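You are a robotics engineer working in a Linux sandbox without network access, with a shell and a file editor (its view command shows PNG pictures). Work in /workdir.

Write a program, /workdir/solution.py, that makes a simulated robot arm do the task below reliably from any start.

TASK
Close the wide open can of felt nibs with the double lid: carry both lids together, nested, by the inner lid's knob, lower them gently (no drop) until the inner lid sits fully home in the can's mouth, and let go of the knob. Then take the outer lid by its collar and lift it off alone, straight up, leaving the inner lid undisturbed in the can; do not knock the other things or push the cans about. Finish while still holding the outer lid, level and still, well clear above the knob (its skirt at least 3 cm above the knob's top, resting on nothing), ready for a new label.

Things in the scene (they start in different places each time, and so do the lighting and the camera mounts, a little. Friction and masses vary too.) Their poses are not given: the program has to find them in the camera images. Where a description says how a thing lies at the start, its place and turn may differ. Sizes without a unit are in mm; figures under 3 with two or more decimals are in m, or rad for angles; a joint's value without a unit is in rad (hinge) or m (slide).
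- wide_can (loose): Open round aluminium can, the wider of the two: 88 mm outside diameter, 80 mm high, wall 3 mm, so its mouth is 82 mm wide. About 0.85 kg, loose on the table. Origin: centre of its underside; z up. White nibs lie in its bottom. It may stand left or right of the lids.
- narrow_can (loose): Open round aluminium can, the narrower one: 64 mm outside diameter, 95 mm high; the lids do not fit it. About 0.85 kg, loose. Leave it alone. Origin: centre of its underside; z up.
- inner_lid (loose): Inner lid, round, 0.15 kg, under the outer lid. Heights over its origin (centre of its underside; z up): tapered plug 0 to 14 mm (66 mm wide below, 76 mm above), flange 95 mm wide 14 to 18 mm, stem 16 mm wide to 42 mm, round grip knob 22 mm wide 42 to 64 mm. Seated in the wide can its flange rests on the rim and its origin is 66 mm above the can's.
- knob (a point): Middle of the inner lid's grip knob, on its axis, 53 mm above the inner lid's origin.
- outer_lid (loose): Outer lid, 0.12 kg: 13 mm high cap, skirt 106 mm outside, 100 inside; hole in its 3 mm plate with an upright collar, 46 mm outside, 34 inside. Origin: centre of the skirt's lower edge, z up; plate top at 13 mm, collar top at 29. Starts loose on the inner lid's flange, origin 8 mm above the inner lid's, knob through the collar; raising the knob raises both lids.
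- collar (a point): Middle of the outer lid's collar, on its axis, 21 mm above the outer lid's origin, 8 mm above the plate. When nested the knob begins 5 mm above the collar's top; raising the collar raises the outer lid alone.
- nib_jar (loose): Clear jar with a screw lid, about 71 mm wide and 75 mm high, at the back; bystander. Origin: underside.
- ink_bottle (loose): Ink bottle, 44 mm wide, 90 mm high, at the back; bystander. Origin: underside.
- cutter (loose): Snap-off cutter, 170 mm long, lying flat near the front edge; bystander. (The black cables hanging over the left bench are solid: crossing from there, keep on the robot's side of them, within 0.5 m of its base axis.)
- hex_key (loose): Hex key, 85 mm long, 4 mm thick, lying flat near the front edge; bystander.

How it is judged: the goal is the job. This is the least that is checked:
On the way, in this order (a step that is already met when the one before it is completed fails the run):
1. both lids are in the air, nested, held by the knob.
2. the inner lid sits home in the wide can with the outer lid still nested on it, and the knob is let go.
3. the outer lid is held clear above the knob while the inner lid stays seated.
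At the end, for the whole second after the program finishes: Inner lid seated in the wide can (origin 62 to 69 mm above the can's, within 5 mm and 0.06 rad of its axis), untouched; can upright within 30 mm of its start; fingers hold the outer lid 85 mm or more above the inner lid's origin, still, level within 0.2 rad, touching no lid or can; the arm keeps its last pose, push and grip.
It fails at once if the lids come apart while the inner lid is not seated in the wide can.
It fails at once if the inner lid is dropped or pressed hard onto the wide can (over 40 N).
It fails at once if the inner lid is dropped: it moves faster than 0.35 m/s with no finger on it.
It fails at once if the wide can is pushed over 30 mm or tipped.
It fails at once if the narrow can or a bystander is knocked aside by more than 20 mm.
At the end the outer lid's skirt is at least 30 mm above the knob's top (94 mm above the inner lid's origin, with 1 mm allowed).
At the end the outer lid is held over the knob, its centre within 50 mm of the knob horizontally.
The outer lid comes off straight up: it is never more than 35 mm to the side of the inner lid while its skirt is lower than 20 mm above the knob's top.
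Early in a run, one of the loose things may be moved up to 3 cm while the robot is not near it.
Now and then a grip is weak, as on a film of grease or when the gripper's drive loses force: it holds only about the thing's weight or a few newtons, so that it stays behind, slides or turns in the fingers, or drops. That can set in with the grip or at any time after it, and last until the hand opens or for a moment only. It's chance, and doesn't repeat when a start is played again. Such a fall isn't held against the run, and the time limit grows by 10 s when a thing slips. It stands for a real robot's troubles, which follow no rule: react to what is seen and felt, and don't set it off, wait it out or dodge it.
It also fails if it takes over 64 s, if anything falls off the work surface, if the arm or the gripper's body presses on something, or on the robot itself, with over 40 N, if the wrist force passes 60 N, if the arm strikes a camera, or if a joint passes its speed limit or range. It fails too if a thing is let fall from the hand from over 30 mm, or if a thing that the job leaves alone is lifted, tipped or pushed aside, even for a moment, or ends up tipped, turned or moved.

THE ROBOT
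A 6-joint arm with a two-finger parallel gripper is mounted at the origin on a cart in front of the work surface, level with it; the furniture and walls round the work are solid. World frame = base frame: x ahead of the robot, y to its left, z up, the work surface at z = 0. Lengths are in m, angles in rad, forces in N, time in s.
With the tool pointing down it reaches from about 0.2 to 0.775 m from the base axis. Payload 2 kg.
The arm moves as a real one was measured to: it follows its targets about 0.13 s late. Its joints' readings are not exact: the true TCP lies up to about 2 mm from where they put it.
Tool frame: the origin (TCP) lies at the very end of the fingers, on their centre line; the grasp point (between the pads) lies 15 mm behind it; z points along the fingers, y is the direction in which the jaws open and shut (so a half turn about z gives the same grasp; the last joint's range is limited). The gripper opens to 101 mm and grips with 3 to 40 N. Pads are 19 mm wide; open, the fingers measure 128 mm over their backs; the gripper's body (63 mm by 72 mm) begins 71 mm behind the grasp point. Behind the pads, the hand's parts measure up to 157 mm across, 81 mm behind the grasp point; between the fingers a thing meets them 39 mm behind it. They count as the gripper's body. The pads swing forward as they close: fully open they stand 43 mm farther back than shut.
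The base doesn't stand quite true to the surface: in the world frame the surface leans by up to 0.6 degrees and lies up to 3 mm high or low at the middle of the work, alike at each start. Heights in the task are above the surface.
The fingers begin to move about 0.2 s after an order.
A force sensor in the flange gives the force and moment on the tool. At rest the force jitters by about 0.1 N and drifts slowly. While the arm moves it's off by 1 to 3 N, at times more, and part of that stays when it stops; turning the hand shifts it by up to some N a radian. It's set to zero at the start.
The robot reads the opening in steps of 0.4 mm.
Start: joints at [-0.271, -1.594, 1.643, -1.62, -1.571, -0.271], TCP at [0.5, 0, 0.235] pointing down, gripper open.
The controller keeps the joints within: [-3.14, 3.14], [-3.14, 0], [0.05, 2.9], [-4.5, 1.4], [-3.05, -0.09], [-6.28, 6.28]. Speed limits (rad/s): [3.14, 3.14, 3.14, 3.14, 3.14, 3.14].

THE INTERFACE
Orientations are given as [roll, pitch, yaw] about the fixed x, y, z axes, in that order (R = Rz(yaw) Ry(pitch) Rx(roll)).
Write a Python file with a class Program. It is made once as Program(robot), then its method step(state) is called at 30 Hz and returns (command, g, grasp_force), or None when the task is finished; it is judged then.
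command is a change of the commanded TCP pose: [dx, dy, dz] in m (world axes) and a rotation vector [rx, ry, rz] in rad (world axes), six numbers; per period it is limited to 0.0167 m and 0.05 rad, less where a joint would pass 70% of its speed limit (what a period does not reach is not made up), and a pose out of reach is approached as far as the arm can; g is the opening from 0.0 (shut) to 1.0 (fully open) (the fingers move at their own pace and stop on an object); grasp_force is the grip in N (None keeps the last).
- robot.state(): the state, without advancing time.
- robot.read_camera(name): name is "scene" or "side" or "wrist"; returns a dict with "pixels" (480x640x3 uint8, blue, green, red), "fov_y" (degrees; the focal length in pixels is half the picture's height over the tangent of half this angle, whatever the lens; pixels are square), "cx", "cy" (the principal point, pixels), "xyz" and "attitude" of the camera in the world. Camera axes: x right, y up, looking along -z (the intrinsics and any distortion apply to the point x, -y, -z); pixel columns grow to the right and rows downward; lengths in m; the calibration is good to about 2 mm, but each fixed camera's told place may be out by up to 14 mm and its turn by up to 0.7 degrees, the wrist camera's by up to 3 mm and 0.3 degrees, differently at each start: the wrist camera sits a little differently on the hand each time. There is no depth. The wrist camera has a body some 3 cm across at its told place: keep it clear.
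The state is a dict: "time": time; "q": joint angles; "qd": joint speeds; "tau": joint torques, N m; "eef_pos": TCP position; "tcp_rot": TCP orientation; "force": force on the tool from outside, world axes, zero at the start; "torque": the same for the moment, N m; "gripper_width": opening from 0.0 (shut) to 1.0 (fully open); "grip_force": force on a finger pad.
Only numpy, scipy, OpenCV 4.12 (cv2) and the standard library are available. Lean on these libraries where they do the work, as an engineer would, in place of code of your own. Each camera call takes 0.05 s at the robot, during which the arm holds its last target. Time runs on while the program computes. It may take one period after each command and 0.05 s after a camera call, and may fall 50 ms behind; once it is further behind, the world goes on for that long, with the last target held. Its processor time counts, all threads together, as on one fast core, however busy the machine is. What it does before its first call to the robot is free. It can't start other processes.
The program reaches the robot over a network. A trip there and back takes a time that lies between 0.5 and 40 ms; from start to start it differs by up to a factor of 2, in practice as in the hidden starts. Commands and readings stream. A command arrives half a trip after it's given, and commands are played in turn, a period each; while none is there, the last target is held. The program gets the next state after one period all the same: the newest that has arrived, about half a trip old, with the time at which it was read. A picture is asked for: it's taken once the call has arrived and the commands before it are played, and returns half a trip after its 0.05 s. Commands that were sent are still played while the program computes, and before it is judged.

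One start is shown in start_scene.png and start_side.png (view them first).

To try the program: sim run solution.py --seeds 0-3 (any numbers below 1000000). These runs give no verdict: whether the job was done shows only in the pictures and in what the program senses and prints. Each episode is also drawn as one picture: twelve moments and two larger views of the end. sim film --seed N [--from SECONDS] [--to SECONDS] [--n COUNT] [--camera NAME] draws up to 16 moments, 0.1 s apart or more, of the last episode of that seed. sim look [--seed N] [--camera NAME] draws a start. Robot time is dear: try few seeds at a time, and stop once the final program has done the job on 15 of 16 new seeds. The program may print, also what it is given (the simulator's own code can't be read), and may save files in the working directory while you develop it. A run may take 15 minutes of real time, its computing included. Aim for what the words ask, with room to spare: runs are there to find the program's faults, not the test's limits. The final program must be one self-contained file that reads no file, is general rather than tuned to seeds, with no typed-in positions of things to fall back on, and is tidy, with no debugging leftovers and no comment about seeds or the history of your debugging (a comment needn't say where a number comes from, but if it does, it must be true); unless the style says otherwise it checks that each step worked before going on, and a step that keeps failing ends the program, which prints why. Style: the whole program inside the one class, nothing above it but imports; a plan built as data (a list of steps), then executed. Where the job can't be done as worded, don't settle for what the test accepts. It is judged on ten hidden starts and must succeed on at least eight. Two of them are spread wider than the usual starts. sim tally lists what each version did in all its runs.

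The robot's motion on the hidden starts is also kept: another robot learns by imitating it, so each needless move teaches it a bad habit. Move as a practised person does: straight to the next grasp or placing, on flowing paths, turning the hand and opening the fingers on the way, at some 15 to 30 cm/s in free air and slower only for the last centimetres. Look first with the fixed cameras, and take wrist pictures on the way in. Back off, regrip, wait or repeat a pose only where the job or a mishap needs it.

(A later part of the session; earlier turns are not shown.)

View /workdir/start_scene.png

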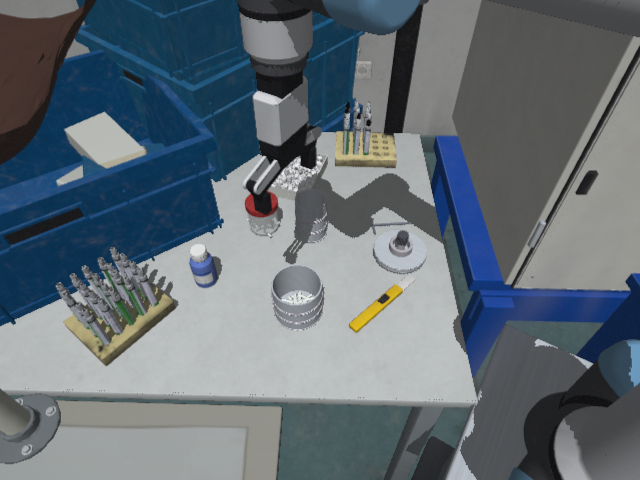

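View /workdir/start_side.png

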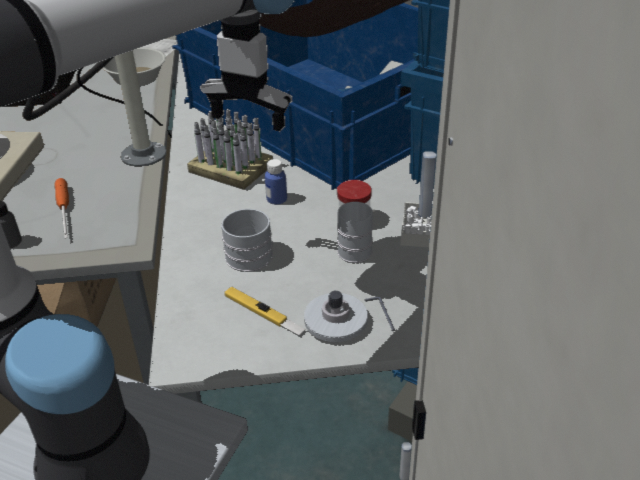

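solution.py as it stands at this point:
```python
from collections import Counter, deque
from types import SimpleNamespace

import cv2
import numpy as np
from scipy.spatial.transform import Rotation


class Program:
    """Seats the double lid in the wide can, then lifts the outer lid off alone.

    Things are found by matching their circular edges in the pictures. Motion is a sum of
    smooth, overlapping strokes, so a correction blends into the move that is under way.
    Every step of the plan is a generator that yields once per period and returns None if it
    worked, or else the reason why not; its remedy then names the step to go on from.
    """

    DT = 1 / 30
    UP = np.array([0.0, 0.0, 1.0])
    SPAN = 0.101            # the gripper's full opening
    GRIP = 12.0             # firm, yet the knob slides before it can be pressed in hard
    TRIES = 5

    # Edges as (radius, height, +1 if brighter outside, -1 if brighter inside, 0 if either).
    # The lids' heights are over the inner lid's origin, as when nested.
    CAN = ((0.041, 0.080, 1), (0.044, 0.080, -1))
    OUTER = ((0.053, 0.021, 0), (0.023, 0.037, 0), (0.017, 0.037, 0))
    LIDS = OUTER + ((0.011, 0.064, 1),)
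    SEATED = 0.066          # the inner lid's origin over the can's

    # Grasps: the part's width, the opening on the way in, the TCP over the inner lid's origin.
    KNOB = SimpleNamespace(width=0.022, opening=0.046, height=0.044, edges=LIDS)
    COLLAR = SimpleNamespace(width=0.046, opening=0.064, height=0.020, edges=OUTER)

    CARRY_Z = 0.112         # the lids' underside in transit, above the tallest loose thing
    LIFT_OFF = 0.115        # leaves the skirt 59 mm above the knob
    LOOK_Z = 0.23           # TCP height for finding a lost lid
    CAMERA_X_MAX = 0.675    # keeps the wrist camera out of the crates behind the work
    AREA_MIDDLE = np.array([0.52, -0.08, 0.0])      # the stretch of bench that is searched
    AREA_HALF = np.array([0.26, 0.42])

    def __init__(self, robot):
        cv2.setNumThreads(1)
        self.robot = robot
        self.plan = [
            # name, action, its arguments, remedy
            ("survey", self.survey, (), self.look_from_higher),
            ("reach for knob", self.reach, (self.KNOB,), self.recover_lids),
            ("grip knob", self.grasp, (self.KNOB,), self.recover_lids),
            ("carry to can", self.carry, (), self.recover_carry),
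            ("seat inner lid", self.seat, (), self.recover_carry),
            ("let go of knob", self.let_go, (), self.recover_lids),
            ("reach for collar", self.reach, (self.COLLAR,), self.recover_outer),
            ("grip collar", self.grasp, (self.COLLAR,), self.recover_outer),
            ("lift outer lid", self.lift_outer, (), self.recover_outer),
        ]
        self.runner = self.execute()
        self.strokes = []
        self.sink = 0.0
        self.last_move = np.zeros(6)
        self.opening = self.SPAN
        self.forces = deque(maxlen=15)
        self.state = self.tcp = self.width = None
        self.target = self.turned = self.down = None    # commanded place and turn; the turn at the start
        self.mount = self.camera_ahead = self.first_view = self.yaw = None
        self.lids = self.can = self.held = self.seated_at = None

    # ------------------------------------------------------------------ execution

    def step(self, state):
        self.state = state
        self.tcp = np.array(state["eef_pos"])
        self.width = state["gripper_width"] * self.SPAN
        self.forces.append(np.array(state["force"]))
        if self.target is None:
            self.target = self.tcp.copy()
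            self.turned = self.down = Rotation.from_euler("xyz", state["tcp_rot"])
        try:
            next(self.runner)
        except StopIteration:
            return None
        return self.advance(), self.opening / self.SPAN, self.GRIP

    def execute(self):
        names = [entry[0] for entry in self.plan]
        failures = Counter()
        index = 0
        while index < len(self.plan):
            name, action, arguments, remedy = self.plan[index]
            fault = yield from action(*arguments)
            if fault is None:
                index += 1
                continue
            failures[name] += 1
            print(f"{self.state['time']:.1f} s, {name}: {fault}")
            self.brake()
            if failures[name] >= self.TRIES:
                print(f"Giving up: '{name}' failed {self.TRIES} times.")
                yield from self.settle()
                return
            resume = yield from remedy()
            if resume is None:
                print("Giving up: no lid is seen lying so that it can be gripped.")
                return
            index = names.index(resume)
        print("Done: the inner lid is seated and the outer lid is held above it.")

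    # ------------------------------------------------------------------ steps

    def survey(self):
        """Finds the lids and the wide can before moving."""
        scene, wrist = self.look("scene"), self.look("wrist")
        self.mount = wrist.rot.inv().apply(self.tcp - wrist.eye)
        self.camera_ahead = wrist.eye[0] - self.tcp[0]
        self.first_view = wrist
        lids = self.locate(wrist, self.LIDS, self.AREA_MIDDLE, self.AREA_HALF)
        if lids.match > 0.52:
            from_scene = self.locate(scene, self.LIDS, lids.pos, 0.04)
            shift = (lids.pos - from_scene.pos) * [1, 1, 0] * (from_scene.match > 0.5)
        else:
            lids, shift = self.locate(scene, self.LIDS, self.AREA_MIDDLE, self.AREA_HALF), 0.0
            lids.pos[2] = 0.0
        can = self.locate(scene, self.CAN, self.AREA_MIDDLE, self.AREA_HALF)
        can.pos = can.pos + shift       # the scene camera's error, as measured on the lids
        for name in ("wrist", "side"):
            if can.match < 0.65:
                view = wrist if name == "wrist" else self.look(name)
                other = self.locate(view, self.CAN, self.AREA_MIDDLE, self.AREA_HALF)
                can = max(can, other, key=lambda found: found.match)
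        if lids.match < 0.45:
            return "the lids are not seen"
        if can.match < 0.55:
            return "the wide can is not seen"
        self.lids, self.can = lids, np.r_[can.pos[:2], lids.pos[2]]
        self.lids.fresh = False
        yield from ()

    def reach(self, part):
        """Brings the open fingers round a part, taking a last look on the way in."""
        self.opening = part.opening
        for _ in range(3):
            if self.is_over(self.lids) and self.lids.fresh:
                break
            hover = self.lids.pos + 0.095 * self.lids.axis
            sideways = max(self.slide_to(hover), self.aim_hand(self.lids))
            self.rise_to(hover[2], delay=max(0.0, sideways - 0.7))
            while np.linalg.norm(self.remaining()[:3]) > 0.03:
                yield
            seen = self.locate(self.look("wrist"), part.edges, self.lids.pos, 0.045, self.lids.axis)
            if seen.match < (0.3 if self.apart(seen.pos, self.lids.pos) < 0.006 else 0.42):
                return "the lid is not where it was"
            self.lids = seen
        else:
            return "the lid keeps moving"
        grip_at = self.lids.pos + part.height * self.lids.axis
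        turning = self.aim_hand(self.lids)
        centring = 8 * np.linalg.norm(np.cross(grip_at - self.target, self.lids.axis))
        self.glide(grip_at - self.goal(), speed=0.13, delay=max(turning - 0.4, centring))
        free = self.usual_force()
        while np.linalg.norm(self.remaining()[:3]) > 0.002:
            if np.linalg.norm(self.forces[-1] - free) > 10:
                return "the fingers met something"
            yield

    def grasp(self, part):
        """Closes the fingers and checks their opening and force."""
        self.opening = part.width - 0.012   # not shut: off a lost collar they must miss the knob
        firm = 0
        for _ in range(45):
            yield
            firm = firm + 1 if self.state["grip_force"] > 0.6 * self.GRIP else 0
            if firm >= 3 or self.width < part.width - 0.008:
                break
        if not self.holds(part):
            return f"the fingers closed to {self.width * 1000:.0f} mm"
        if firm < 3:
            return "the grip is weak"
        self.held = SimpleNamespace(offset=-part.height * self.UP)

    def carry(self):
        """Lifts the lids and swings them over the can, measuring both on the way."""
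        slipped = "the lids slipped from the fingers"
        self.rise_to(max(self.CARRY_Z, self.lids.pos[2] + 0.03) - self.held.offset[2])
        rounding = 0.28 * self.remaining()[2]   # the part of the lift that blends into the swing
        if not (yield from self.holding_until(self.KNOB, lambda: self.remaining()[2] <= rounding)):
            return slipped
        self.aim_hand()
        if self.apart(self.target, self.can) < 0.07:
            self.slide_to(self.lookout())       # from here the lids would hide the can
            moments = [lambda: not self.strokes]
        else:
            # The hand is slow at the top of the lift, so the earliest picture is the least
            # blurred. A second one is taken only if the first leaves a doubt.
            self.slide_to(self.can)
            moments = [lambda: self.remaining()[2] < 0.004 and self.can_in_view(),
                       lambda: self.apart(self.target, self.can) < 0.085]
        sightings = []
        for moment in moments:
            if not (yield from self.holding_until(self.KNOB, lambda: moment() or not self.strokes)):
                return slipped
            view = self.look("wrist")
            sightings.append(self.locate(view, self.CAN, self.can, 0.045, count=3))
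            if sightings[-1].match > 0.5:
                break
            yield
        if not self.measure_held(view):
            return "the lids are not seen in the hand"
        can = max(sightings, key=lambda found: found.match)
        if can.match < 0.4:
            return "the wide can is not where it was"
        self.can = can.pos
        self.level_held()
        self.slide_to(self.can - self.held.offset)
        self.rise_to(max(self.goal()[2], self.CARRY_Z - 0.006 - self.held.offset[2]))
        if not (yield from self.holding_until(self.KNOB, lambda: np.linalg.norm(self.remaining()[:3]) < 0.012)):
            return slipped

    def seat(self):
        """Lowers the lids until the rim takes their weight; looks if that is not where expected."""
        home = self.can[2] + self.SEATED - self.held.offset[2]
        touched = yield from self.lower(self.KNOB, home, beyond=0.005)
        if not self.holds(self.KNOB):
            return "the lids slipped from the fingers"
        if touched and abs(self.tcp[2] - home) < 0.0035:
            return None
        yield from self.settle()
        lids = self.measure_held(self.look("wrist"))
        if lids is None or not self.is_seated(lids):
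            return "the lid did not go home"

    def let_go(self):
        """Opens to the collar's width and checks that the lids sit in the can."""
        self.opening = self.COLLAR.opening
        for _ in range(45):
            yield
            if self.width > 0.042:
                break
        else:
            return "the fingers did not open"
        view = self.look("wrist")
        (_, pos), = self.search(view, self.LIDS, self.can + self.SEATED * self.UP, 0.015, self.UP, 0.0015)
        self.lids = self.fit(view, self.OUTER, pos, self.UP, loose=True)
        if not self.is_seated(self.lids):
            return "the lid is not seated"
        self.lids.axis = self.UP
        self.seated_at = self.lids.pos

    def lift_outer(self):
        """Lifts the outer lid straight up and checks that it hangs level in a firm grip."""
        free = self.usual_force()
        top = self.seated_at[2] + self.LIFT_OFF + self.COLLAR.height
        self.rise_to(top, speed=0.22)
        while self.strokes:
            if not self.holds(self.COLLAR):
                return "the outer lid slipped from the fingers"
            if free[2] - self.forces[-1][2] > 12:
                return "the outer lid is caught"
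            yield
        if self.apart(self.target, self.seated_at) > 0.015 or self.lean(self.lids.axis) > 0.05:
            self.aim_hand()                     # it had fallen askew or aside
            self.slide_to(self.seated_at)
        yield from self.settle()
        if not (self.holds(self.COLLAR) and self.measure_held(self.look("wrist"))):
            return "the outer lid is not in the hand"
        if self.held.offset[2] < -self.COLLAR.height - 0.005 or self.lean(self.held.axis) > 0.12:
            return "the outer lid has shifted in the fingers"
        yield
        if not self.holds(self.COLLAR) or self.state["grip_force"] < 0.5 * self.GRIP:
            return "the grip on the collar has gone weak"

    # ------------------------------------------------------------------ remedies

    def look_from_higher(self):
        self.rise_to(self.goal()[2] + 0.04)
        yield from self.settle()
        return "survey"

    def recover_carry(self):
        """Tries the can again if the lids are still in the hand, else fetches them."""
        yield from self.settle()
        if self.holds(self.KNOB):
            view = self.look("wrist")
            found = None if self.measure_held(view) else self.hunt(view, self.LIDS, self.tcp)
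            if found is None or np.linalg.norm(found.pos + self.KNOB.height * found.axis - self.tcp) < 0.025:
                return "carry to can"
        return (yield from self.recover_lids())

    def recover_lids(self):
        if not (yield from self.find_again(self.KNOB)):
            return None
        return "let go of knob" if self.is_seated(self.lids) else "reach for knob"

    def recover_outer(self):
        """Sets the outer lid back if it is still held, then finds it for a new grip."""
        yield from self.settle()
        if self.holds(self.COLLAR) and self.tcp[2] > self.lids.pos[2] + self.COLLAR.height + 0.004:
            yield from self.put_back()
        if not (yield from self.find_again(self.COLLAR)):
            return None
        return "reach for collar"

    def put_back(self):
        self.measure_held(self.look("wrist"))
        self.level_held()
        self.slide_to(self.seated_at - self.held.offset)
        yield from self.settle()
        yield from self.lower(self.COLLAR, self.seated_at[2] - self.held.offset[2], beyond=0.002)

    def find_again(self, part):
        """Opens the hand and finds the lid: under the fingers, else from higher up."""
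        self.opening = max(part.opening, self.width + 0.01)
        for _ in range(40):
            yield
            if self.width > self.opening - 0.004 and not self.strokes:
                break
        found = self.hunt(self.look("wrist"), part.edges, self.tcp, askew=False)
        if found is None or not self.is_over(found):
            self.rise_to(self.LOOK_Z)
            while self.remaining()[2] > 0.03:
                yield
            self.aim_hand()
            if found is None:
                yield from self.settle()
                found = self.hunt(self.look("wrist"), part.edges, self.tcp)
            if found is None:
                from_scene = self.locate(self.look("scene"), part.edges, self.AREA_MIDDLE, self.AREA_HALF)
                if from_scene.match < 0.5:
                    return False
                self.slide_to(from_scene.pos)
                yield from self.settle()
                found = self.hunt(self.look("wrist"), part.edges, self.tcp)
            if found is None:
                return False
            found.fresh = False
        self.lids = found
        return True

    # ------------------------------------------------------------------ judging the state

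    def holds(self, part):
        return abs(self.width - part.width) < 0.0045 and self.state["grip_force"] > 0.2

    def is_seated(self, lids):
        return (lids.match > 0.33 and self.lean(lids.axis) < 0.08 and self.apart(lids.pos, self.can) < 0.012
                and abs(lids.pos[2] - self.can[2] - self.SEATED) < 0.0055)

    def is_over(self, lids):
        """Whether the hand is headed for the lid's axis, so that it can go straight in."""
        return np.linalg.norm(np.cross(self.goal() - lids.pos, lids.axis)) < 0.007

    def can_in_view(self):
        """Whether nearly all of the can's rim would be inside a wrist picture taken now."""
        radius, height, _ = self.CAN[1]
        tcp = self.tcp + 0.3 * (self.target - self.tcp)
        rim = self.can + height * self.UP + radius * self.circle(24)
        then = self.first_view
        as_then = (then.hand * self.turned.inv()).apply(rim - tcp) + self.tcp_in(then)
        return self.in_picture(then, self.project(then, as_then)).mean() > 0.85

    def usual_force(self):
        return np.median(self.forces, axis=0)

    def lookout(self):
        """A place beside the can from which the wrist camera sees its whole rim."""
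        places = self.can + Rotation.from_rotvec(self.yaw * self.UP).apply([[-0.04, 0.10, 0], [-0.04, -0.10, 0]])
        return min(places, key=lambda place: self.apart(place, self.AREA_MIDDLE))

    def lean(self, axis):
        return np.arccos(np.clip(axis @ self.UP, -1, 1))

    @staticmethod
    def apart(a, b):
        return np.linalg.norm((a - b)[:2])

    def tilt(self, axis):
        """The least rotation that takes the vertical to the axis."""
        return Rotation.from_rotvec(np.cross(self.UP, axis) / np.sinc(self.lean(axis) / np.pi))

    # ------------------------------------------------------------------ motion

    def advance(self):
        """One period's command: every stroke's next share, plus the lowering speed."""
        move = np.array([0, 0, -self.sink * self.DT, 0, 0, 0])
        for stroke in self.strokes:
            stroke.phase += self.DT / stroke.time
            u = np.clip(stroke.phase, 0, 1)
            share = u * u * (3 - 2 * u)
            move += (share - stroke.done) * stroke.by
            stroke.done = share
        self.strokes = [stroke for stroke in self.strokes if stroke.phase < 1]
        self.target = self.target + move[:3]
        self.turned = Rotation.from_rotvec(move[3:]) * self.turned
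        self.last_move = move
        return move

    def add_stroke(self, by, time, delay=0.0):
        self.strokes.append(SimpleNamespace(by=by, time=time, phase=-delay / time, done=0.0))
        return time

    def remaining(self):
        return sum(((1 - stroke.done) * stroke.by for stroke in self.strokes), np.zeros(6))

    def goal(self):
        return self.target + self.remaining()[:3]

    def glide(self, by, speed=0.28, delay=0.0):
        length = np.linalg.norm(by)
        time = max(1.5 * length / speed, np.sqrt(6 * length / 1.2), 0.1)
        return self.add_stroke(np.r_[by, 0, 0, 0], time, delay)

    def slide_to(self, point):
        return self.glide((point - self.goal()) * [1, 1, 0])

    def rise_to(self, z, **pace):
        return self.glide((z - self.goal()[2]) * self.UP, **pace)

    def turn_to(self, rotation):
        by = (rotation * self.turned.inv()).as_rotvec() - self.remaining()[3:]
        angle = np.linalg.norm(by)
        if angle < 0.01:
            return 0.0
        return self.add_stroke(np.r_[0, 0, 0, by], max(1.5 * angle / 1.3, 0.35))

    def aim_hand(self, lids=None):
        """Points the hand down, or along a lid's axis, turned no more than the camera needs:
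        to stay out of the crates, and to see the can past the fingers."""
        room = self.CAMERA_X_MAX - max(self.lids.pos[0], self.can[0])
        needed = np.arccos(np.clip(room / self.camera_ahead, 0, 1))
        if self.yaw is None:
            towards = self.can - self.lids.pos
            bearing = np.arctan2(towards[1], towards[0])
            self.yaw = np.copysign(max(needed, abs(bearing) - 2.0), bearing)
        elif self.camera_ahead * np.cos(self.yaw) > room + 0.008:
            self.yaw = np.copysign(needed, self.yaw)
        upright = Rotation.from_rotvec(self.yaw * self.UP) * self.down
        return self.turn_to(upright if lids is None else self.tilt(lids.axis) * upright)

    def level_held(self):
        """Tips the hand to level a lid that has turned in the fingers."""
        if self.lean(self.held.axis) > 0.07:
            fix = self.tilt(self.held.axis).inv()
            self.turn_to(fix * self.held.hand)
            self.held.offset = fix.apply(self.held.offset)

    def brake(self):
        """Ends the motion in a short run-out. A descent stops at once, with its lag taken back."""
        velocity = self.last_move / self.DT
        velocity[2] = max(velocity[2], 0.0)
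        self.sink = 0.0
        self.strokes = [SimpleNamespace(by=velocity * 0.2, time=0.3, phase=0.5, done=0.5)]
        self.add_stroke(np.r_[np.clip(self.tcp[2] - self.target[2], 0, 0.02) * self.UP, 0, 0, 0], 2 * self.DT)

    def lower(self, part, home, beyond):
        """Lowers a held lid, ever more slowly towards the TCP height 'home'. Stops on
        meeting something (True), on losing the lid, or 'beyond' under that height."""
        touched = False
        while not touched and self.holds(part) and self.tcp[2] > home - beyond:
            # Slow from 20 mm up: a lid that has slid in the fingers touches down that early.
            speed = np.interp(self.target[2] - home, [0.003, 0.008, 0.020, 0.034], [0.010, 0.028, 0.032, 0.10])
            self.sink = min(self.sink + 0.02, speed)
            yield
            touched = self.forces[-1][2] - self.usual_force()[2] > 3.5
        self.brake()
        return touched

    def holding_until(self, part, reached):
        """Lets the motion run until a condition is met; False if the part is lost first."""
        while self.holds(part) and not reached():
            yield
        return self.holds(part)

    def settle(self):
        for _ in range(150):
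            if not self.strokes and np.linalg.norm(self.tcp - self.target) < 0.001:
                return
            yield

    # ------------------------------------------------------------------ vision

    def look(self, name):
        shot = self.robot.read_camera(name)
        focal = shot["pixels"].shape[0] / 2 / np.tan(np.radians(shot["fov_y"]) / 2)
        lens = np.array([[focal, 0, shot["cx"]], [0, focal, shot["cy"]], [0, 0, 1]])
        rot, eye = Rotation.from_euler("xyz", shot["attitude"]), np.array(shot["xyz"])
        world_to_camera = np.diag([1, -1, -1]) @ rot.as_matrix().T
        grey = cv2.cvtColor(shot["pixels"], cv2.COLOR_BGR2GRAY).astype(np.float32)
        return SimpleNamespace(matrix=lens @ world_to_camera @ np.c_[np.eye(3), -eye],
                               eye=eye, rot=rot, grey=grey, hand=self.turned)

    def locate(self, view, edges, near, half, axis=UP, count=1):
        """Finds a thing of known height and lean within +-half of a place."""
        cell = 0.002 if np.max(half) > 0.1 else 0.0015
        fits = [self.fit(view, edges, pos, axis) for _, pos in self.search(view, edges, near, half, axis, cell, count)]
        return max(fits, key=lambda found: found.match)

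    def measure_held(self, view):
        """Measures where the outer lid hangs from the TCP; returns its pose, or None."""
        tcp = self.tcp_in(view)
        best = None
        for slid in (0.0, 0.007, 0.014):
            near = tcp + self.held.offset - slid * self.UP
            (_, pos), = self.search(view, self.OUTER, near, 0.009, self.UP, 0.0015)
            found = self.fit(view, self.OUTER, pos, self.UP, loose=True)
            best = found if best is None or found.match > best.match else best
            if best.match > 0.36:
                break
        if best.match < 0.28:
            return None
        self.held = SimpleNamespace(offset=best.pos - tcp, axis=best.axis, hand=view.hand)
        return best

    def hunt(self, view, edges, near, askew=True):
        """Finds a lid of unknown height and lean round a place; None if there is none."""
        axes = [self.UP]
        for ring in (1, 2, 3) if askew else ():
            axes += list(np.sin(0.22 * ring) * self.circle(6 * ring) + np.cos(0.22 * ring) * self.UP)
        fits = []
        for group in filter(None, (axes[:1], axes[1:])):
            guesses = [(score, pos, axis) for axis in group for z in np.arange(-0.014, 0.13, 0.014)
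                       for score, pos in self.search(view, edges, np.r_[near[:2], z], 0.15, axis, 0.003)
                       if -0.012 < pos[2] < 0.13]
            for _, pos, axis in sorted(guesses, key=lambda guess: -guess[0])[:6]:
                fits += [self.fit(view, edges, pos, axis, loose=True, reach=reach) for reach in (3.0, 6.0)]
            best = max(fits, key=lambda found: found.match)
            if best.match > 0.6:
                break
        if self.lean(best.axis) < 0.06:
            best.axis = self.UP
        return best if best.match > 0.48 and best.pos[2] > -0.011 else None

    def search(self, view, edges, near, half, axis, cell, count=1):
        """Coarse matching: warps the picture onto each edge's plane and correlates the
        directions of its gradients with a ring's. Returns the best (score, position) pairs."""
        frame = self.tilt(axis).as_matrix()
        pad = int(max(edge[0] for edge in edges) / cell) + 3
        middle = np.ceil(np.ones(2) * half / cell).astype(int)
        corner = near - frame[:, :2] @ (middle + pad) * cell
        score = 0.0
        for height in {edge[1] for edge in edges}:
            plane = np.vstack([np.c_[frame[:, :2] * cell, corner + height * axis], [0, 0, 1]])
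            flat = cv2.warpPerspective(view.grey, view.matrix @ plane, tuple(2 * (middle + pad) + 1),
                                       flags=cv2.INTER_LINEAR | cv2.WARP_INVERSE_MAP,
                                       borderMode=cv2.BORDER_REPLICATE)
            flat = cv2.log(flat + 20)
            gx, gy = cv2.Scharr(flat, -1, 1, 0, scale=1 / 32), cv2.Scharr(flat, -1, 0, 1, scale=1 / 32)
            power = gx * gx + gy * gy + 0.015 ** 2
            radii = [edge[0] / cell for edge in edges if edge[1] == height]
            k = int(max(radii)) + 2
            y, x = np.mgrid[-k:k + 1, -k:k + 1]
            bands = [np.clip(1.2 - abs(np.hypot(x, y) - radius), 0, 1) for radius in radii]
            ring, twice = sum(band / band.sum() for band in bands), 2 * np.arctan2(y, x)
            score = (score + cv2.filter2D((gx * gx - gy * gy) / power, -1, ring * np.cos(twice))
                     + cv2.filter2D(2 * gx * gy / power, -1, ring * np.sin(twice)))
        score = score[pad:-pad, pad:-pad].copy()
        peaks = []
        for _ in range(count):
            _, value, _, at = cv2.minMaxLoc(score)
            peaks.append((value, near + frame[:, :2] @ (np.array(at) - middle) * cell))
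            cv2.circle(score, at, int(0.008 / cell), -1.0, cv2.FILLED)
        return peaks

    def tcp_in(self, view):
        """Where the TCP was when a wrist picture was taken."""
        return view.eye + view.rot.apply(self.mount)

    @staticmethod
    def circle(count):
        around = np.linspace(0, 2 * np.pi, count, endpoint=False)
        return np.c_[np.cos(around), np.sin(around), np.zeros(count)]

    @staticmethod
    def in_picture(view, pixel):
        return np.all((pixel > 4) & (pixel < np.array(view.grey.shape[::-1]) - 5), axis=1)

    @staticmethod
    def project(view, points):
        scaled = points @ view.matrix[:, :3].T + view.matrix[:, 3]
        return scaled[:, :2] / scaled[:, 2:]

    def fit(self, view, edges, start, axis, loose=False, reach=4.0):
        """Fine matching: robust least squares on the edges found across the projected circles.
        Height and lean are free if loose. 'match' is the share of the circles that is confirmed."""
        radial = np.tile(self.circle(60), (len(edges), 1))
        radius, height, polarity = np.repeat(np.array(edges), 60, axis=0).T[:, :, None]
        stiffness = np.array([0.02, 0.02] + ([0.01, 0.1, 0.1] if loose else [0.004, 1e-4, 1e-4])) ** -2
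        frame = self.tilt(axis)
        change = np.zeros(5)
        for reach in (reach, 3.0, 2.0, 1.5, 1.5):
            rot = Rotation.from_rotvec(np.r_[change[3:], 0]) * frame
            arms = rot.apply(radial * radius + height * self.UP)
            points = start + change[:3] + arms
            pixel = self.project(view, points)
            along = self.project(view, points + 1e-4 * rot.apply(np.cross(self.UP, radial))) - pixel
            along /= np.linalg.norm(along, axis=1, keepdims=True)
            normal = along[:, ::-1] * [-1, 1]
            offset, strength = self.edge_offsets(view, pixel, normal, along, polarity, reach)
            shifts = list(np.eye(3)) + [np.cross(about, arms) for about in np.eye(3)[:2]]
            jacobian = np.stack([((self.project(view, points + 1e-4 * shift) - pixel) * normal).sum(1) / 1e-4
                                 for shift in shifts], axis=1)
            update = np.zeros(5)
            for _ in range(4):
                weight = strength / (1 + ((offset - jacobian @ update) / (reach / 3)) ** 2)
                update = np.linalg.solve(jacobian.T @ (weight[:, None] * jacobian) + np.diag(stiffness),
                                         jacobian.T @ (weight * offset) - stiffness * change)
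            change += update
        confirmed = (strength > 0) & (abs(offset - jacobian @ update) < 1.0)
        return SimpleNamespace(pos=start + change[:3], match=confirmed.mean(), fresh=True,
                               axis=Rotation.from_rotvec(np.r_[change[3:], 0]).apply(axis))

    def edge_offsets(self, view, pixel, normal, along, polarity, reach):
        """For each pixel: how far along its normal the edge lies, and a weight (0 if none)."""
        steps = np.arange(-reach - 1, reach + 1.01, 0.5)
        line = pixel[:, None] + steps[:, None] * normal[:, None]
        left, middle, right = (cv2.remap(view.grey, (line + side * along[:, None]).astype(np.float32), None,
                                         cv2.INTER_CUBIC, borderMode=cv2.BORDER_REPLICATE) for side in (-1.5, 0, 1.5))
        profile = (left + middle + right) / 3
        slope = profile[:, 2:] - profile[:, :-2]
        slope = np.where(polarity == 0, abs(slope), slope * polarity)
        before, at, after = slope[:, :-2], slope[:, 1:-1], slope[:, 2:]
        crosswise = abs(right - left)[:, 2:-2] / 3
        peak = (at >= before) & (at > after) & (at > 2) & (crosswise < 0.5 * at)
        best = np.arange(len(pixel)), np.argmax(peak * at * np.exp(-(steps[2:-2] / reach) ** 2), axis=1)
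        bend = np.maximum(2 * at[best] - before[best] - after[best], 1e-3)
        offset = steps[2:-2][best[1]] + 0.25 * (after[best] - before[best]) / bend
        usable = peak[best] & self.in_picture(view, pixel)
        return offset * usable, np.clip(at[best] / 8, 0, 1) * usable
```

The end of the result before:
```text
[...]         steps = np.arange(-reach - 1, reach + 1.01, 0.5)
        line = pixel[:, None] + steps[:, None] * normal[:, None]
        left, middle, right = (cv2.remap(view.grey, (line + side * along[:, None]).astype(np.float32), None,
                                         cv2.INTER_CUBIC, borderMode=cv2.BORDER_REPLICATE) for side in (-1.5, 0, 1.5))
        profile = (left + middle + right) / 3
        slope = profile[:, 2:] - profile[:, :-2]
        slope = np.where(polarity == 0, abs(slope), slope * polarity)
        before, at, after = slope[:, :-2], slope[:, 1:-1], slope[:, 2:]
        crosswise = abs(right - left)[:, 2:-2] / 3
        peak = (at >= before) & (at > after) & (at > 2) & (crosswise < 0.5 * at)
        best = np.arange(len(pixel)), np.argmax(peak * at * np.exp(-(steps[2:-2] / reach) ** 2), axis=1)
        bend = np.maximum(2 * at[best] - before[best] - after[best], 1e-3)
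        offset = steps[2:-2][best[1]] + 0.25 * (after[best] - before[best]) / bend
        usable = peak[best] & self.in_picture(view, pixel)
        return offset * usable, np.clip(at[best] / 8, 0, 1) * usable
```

```bash
cd /workdir; python3 - <<'E'
s=open('solution.py').read()
def rep(a,b):
    global s
    assert s.count(a)==1,(s.count(a),a); s=s.replace(a,b)
rep("# firm, yet the knob slides before it can be pressed in hard","# N, over four times the weight of both lids")
rep("""        self.opening = part.width - 0.012   # not shut: off a lost collar they must miss the knob
        firm = 0
        for _ in range(45):
            yield
            firm = firm + 1 if self.state["grip_force"] > 0.6 * self.GRIP else 0
            if firm >= 3 or self.width < part.width - 0.008:
                break
""","""        # Not ordered fully shut, so that fingers slipping off the collar cannot catch the knob.
        self.opening = part.width - 0.012
        firm = touching = 0
        for _ in range(45):
            yield
            touching += self.holds(part)
            firm = firm + 1 if self.state["grip_force"] > 0.6 * self.GRIP else 0
            if firm >= 3 or touching >= 9 or self.width < part.width - 0.008:
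                break
""")
rep("""            touched = self.forces[-1][2] - self.usual_force()[2] > 3.5
""","""            # Higher up, the plug's taper brushing the rim must not count as the touchdown.
            enough = 3.5 if self.tcp[2] < home + 0.0035 else 6.0
            touched = self.forces[-1][2] - self.usual_force()[2] > enough
""")
rep("def is_seated(self, lids):","def is_seated(self, lids, tolerance=0.007):")
rep("self.SEATED) < 0.0055)","self.SEATED) < tolerance)")
rep("if lids is None or not self.is_seated(lids):","if lids is None or not self.is_seated(lids, tolerance=0.004):")
rep("""        self.lids.fresh = False
        yield from ()
""","""        self.lids.fresh = False         # to be looked at again on the way in
        yield from ()                   # a generator like the other steps, but takes no period
""")
rep("for reach in (reach, 3.0, 2.0, 1.5, 1.5):","for span in (reach, 3.0, 2.0, 1.5, 1.5):")
rep("along, polarity, reach)\n            shifts","along, polarity, span)\n            shifts")
rep("/ (reach / 3))","/ (span / 3))")
open('solution.py','w').write(s)
E
sim run solution.py --seeds 1000-1007 | sed "s,(forces.*limit),,"; sim tally | tail -2
```

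```text
seed 1000: ran (9.45 s)
  peaks : {'wrist_N': 9.24, 'joint_speed': 0.22}
  printed:
    Done: the inner lid is seated and the outer lid is held above it.
seed 1001: ran (9.32 s)
  peaks : {'wrist_N': 11.23, 'joint_speed': 0.21}
  printed:
    Done: the inner lid is seated and the outer lid is held above it.
seed 1002: ran (8.98 s)
  peaks : {'wrist_N': 7.69, 'joint_speed': 0.2}
  printed:
    Done: the inner lid is seated and the outer lid is held above it.
seed 1003: ran (8.86 s, 0.06 s of it while the program computed)
  peaks : {'wrist_N': 7.74, 'joint_speed': 0.2}
  printed:
    Done: the inner lid is seated and the outer lid is held above it.
seed 1004: ran (8.87 s)
  peaks : {'wrist_N': 11.28, 'joint_speed': 0.19}
  printed:
    Done: the inner lid is seated and the outer lid is held above it.
seed 1005: ran (9.24 s, 0.06 s of it while the program computed)
  peaks : {'wrist_N': 14.5, 'joint_speed': 0.21}
  printed:
    Done: the inner lid is seated and the outer lid is held above it.
seed 1006: ran (9.12 s)
  peaks : {'wrist_N': 6.76, 'joint_speed': 0.21}
  printed:
    Done: the inner lid is seated and the outer lid is held above it.
seed 1007: ran (8.97 s)
  peaks : {'wrist_N': 8.27, 'joint_speed': 0.21}
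  printed:
    Done: the inner lid is seated and the outer lid is held above it.
seed 1000 drawn, picture: /workdir/pics/film_74_1000.png
seed 1001 drawn, picture: /workdir/pics/film_74_1001.png
seed 1002 drawn, picture: /workdir/pics/film_74_1002.png
seed 1003 drawn, picture: /workdir/pics/film_74_1003.png
seed 1004 drawn, picture: /workdir/pics/film_74_1004.png
seed 1005 drawn, picture: /workdir/pics/film_74_1005.png
seed 1006 drawn, picture: /workdir/pics/film_74_1006.png
seed 1007 drawn, picture: /workdir/pics/film_74_1007.png
8 run
version 19, dev/logged.py: 2 runs, on seeds 22,35; peak wrist force 12 N, highest fall 24 mm, largest shift of a thing to be left alone 20 mm
version 20, solution.py as it stands: 8 runs, on seeds 1000-1007; peak wrist force 14 N, highest fall 0 mm, largest shift of a thing to be left alone 0 mm
```

```bash
cd /workdir; sim run solution.py --seeds 1008-1015 | sed "s,(forces.*limit),," | grep -v -e drawn -e printed:; sim tally | tail -1
python3 - <<'E'
import cv2,glob,numpy as np
o=[]
for s in range(1000,1016):
    im=cv2.imread(glob.glob(f'/workdir/pics/film_*_{s}.png')[0])
    a=cv2.resize(im[450:675,900:1200][20:200,60:260],(333,300),interpolation=cv2.INTER_CUBIC)
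    w=cv2.resize(im[675:,:600][60:400,120:480],(318,300));b=im[675:,600:][20:320,130:440]
    t=np.hstack([a,w,b]);cv2.putText(t,str(s),(5,22),0,.8,(0,0,255),2);o.append(t)
for k in(0,1): cv2.imwrite(f'/workdir/pics/end{k}.png',np.vstack([np.hstack(o[i:i+2]) for i in range(8*k,8*k+8,2)]))
E
```

View /workdir/pics/end0.png

View /workdir/pics/end1.png

```text
seed 1008: ran (9.12 s, 0.05 s of it while the program computed)
  peaks : {'wrist_N': 7.92, 'joint_speed': 0.21}
    Done: the inner lid is seated and the outer lid is held above it.
seed 1009: ran (8.55 s)
  peaks : {'wrist_N': 10.03, 'joint_speed': 0.2}
    Done: the inner lid is seated and the outer lid is held above it.
seed 1010: ran (9.15 s)
  peaks : {'wrist_N': 11.69, 'joint_speed': 0.22}
    Done: the inner lid is seated and the outer lid is held above it.
seed 1011: ran (11.87 s, 0.05 s of it while the program computed)
  peaks : {'wrist_N': 9.52, 'joint_speed': 0.2}
    2.4 s, carry to can: the lids slipped from the fingers
    Done: the inner lid is seated and the outer lid is held above it.
seed 1012: ran (15.09 s, 0.1 s of it while the program computed)
  peaks : {'wrist_N': 13.85, 'joint_speed': 0.18}
    7.5 s, lift outer lid: the outer lid slipped from the fingers
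    10.5 s, lift outer lid: the outer lid slipped from the fingers
    Done: the inner lid is seated and the outer lid is held above it.
seed 1013: ran (8.47 s)
  peaks : {'wrist_N': 9.64, 'joint_speed': 0.47}
    Done: the inner lid is seated and the outer lid is held above it.
seed 1014: ran (9.37 s)
  peaks : {'wrist_N': 11.37, 'joint_speed': 0.2}
    Done: the inner lid is seated and the outer lid is held above it.
seed 1015: ran (9.07 s)
  peaks : {'wrist_N': 9.19, 'joint_speed': 0.19}
    Done: the inner lid is seated and the outer lid is held above it.
8 run
version 20, solution.py as it stands: 16 runs, on seeds 1000-1015; peak wrist force 14 N, highest fall 62 mm, largest shift of a thing to be left alone 2 mm
```

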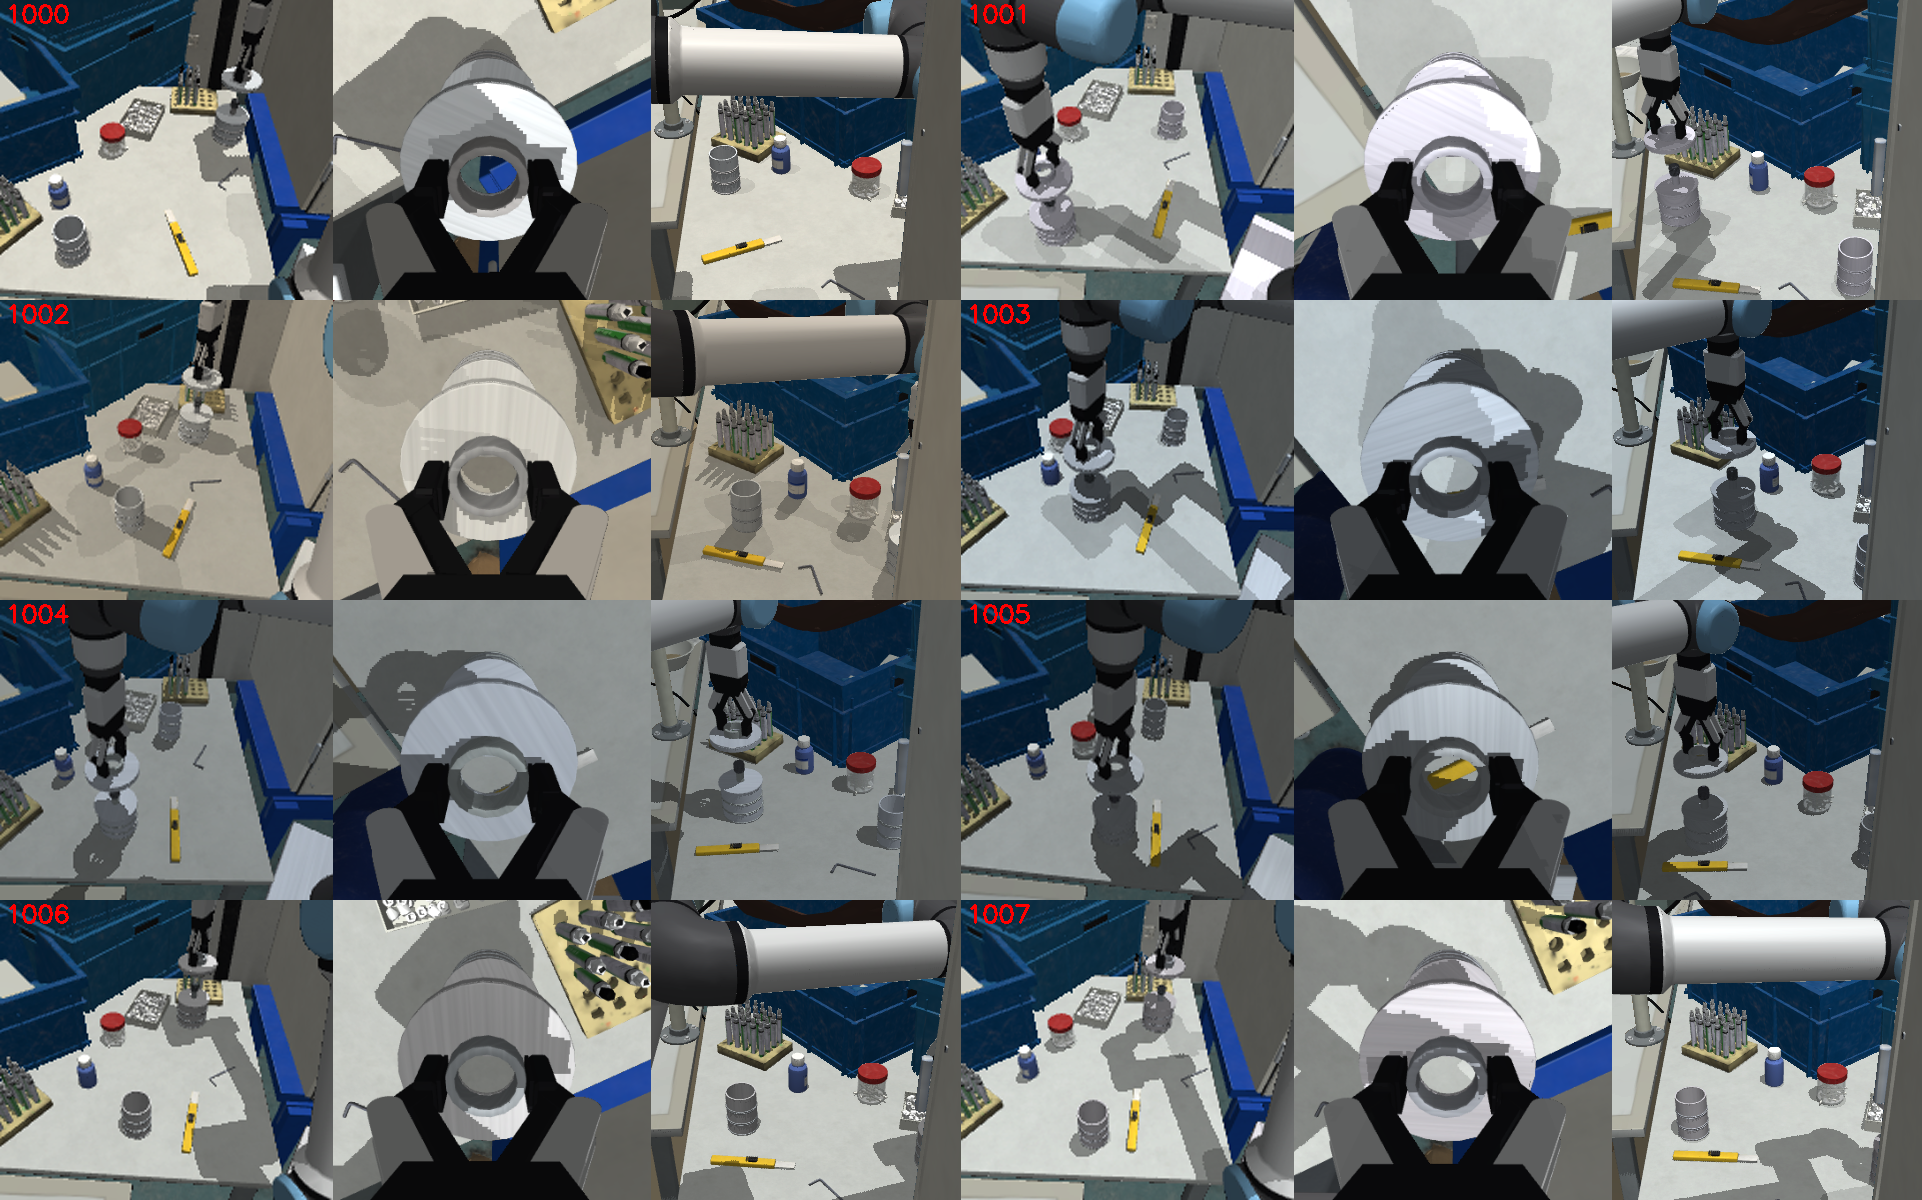

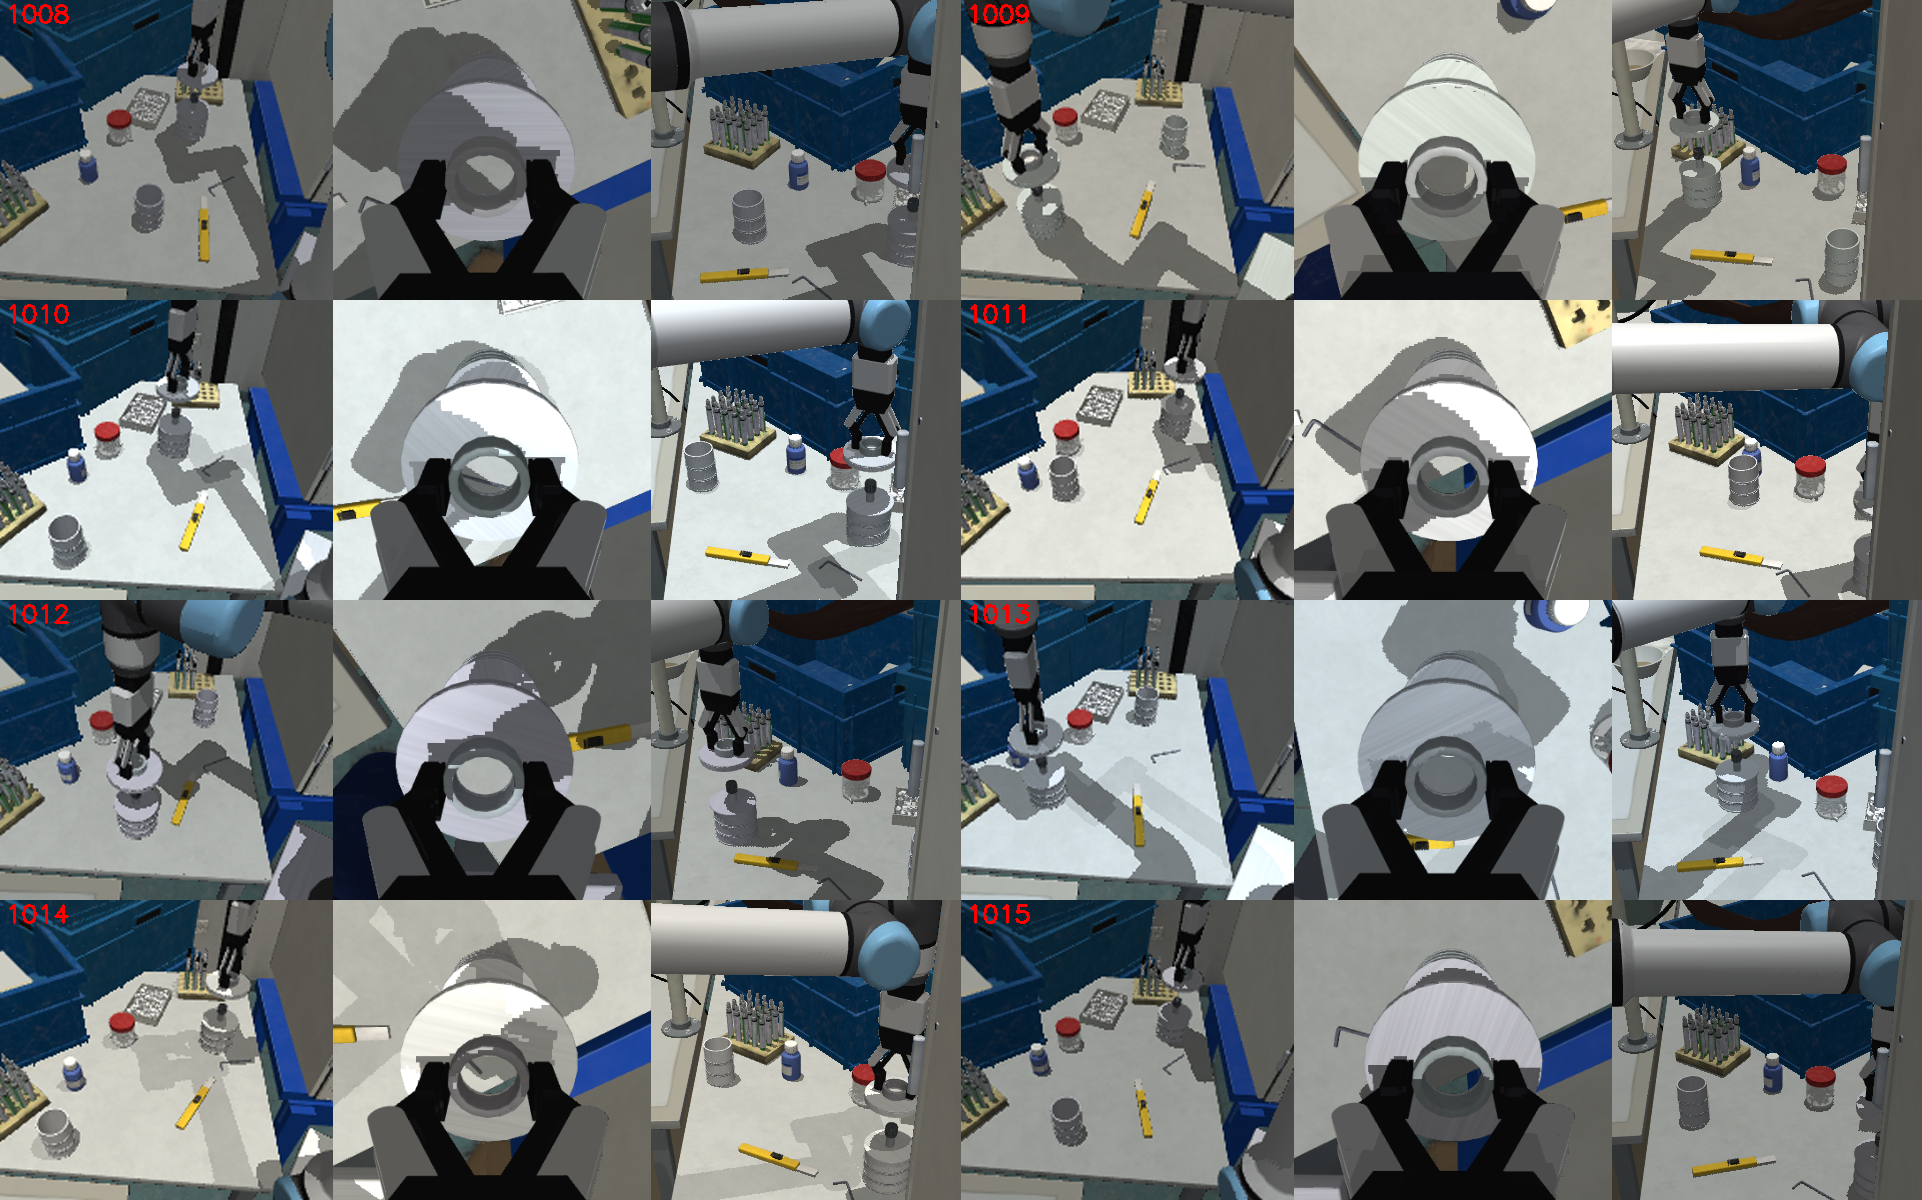

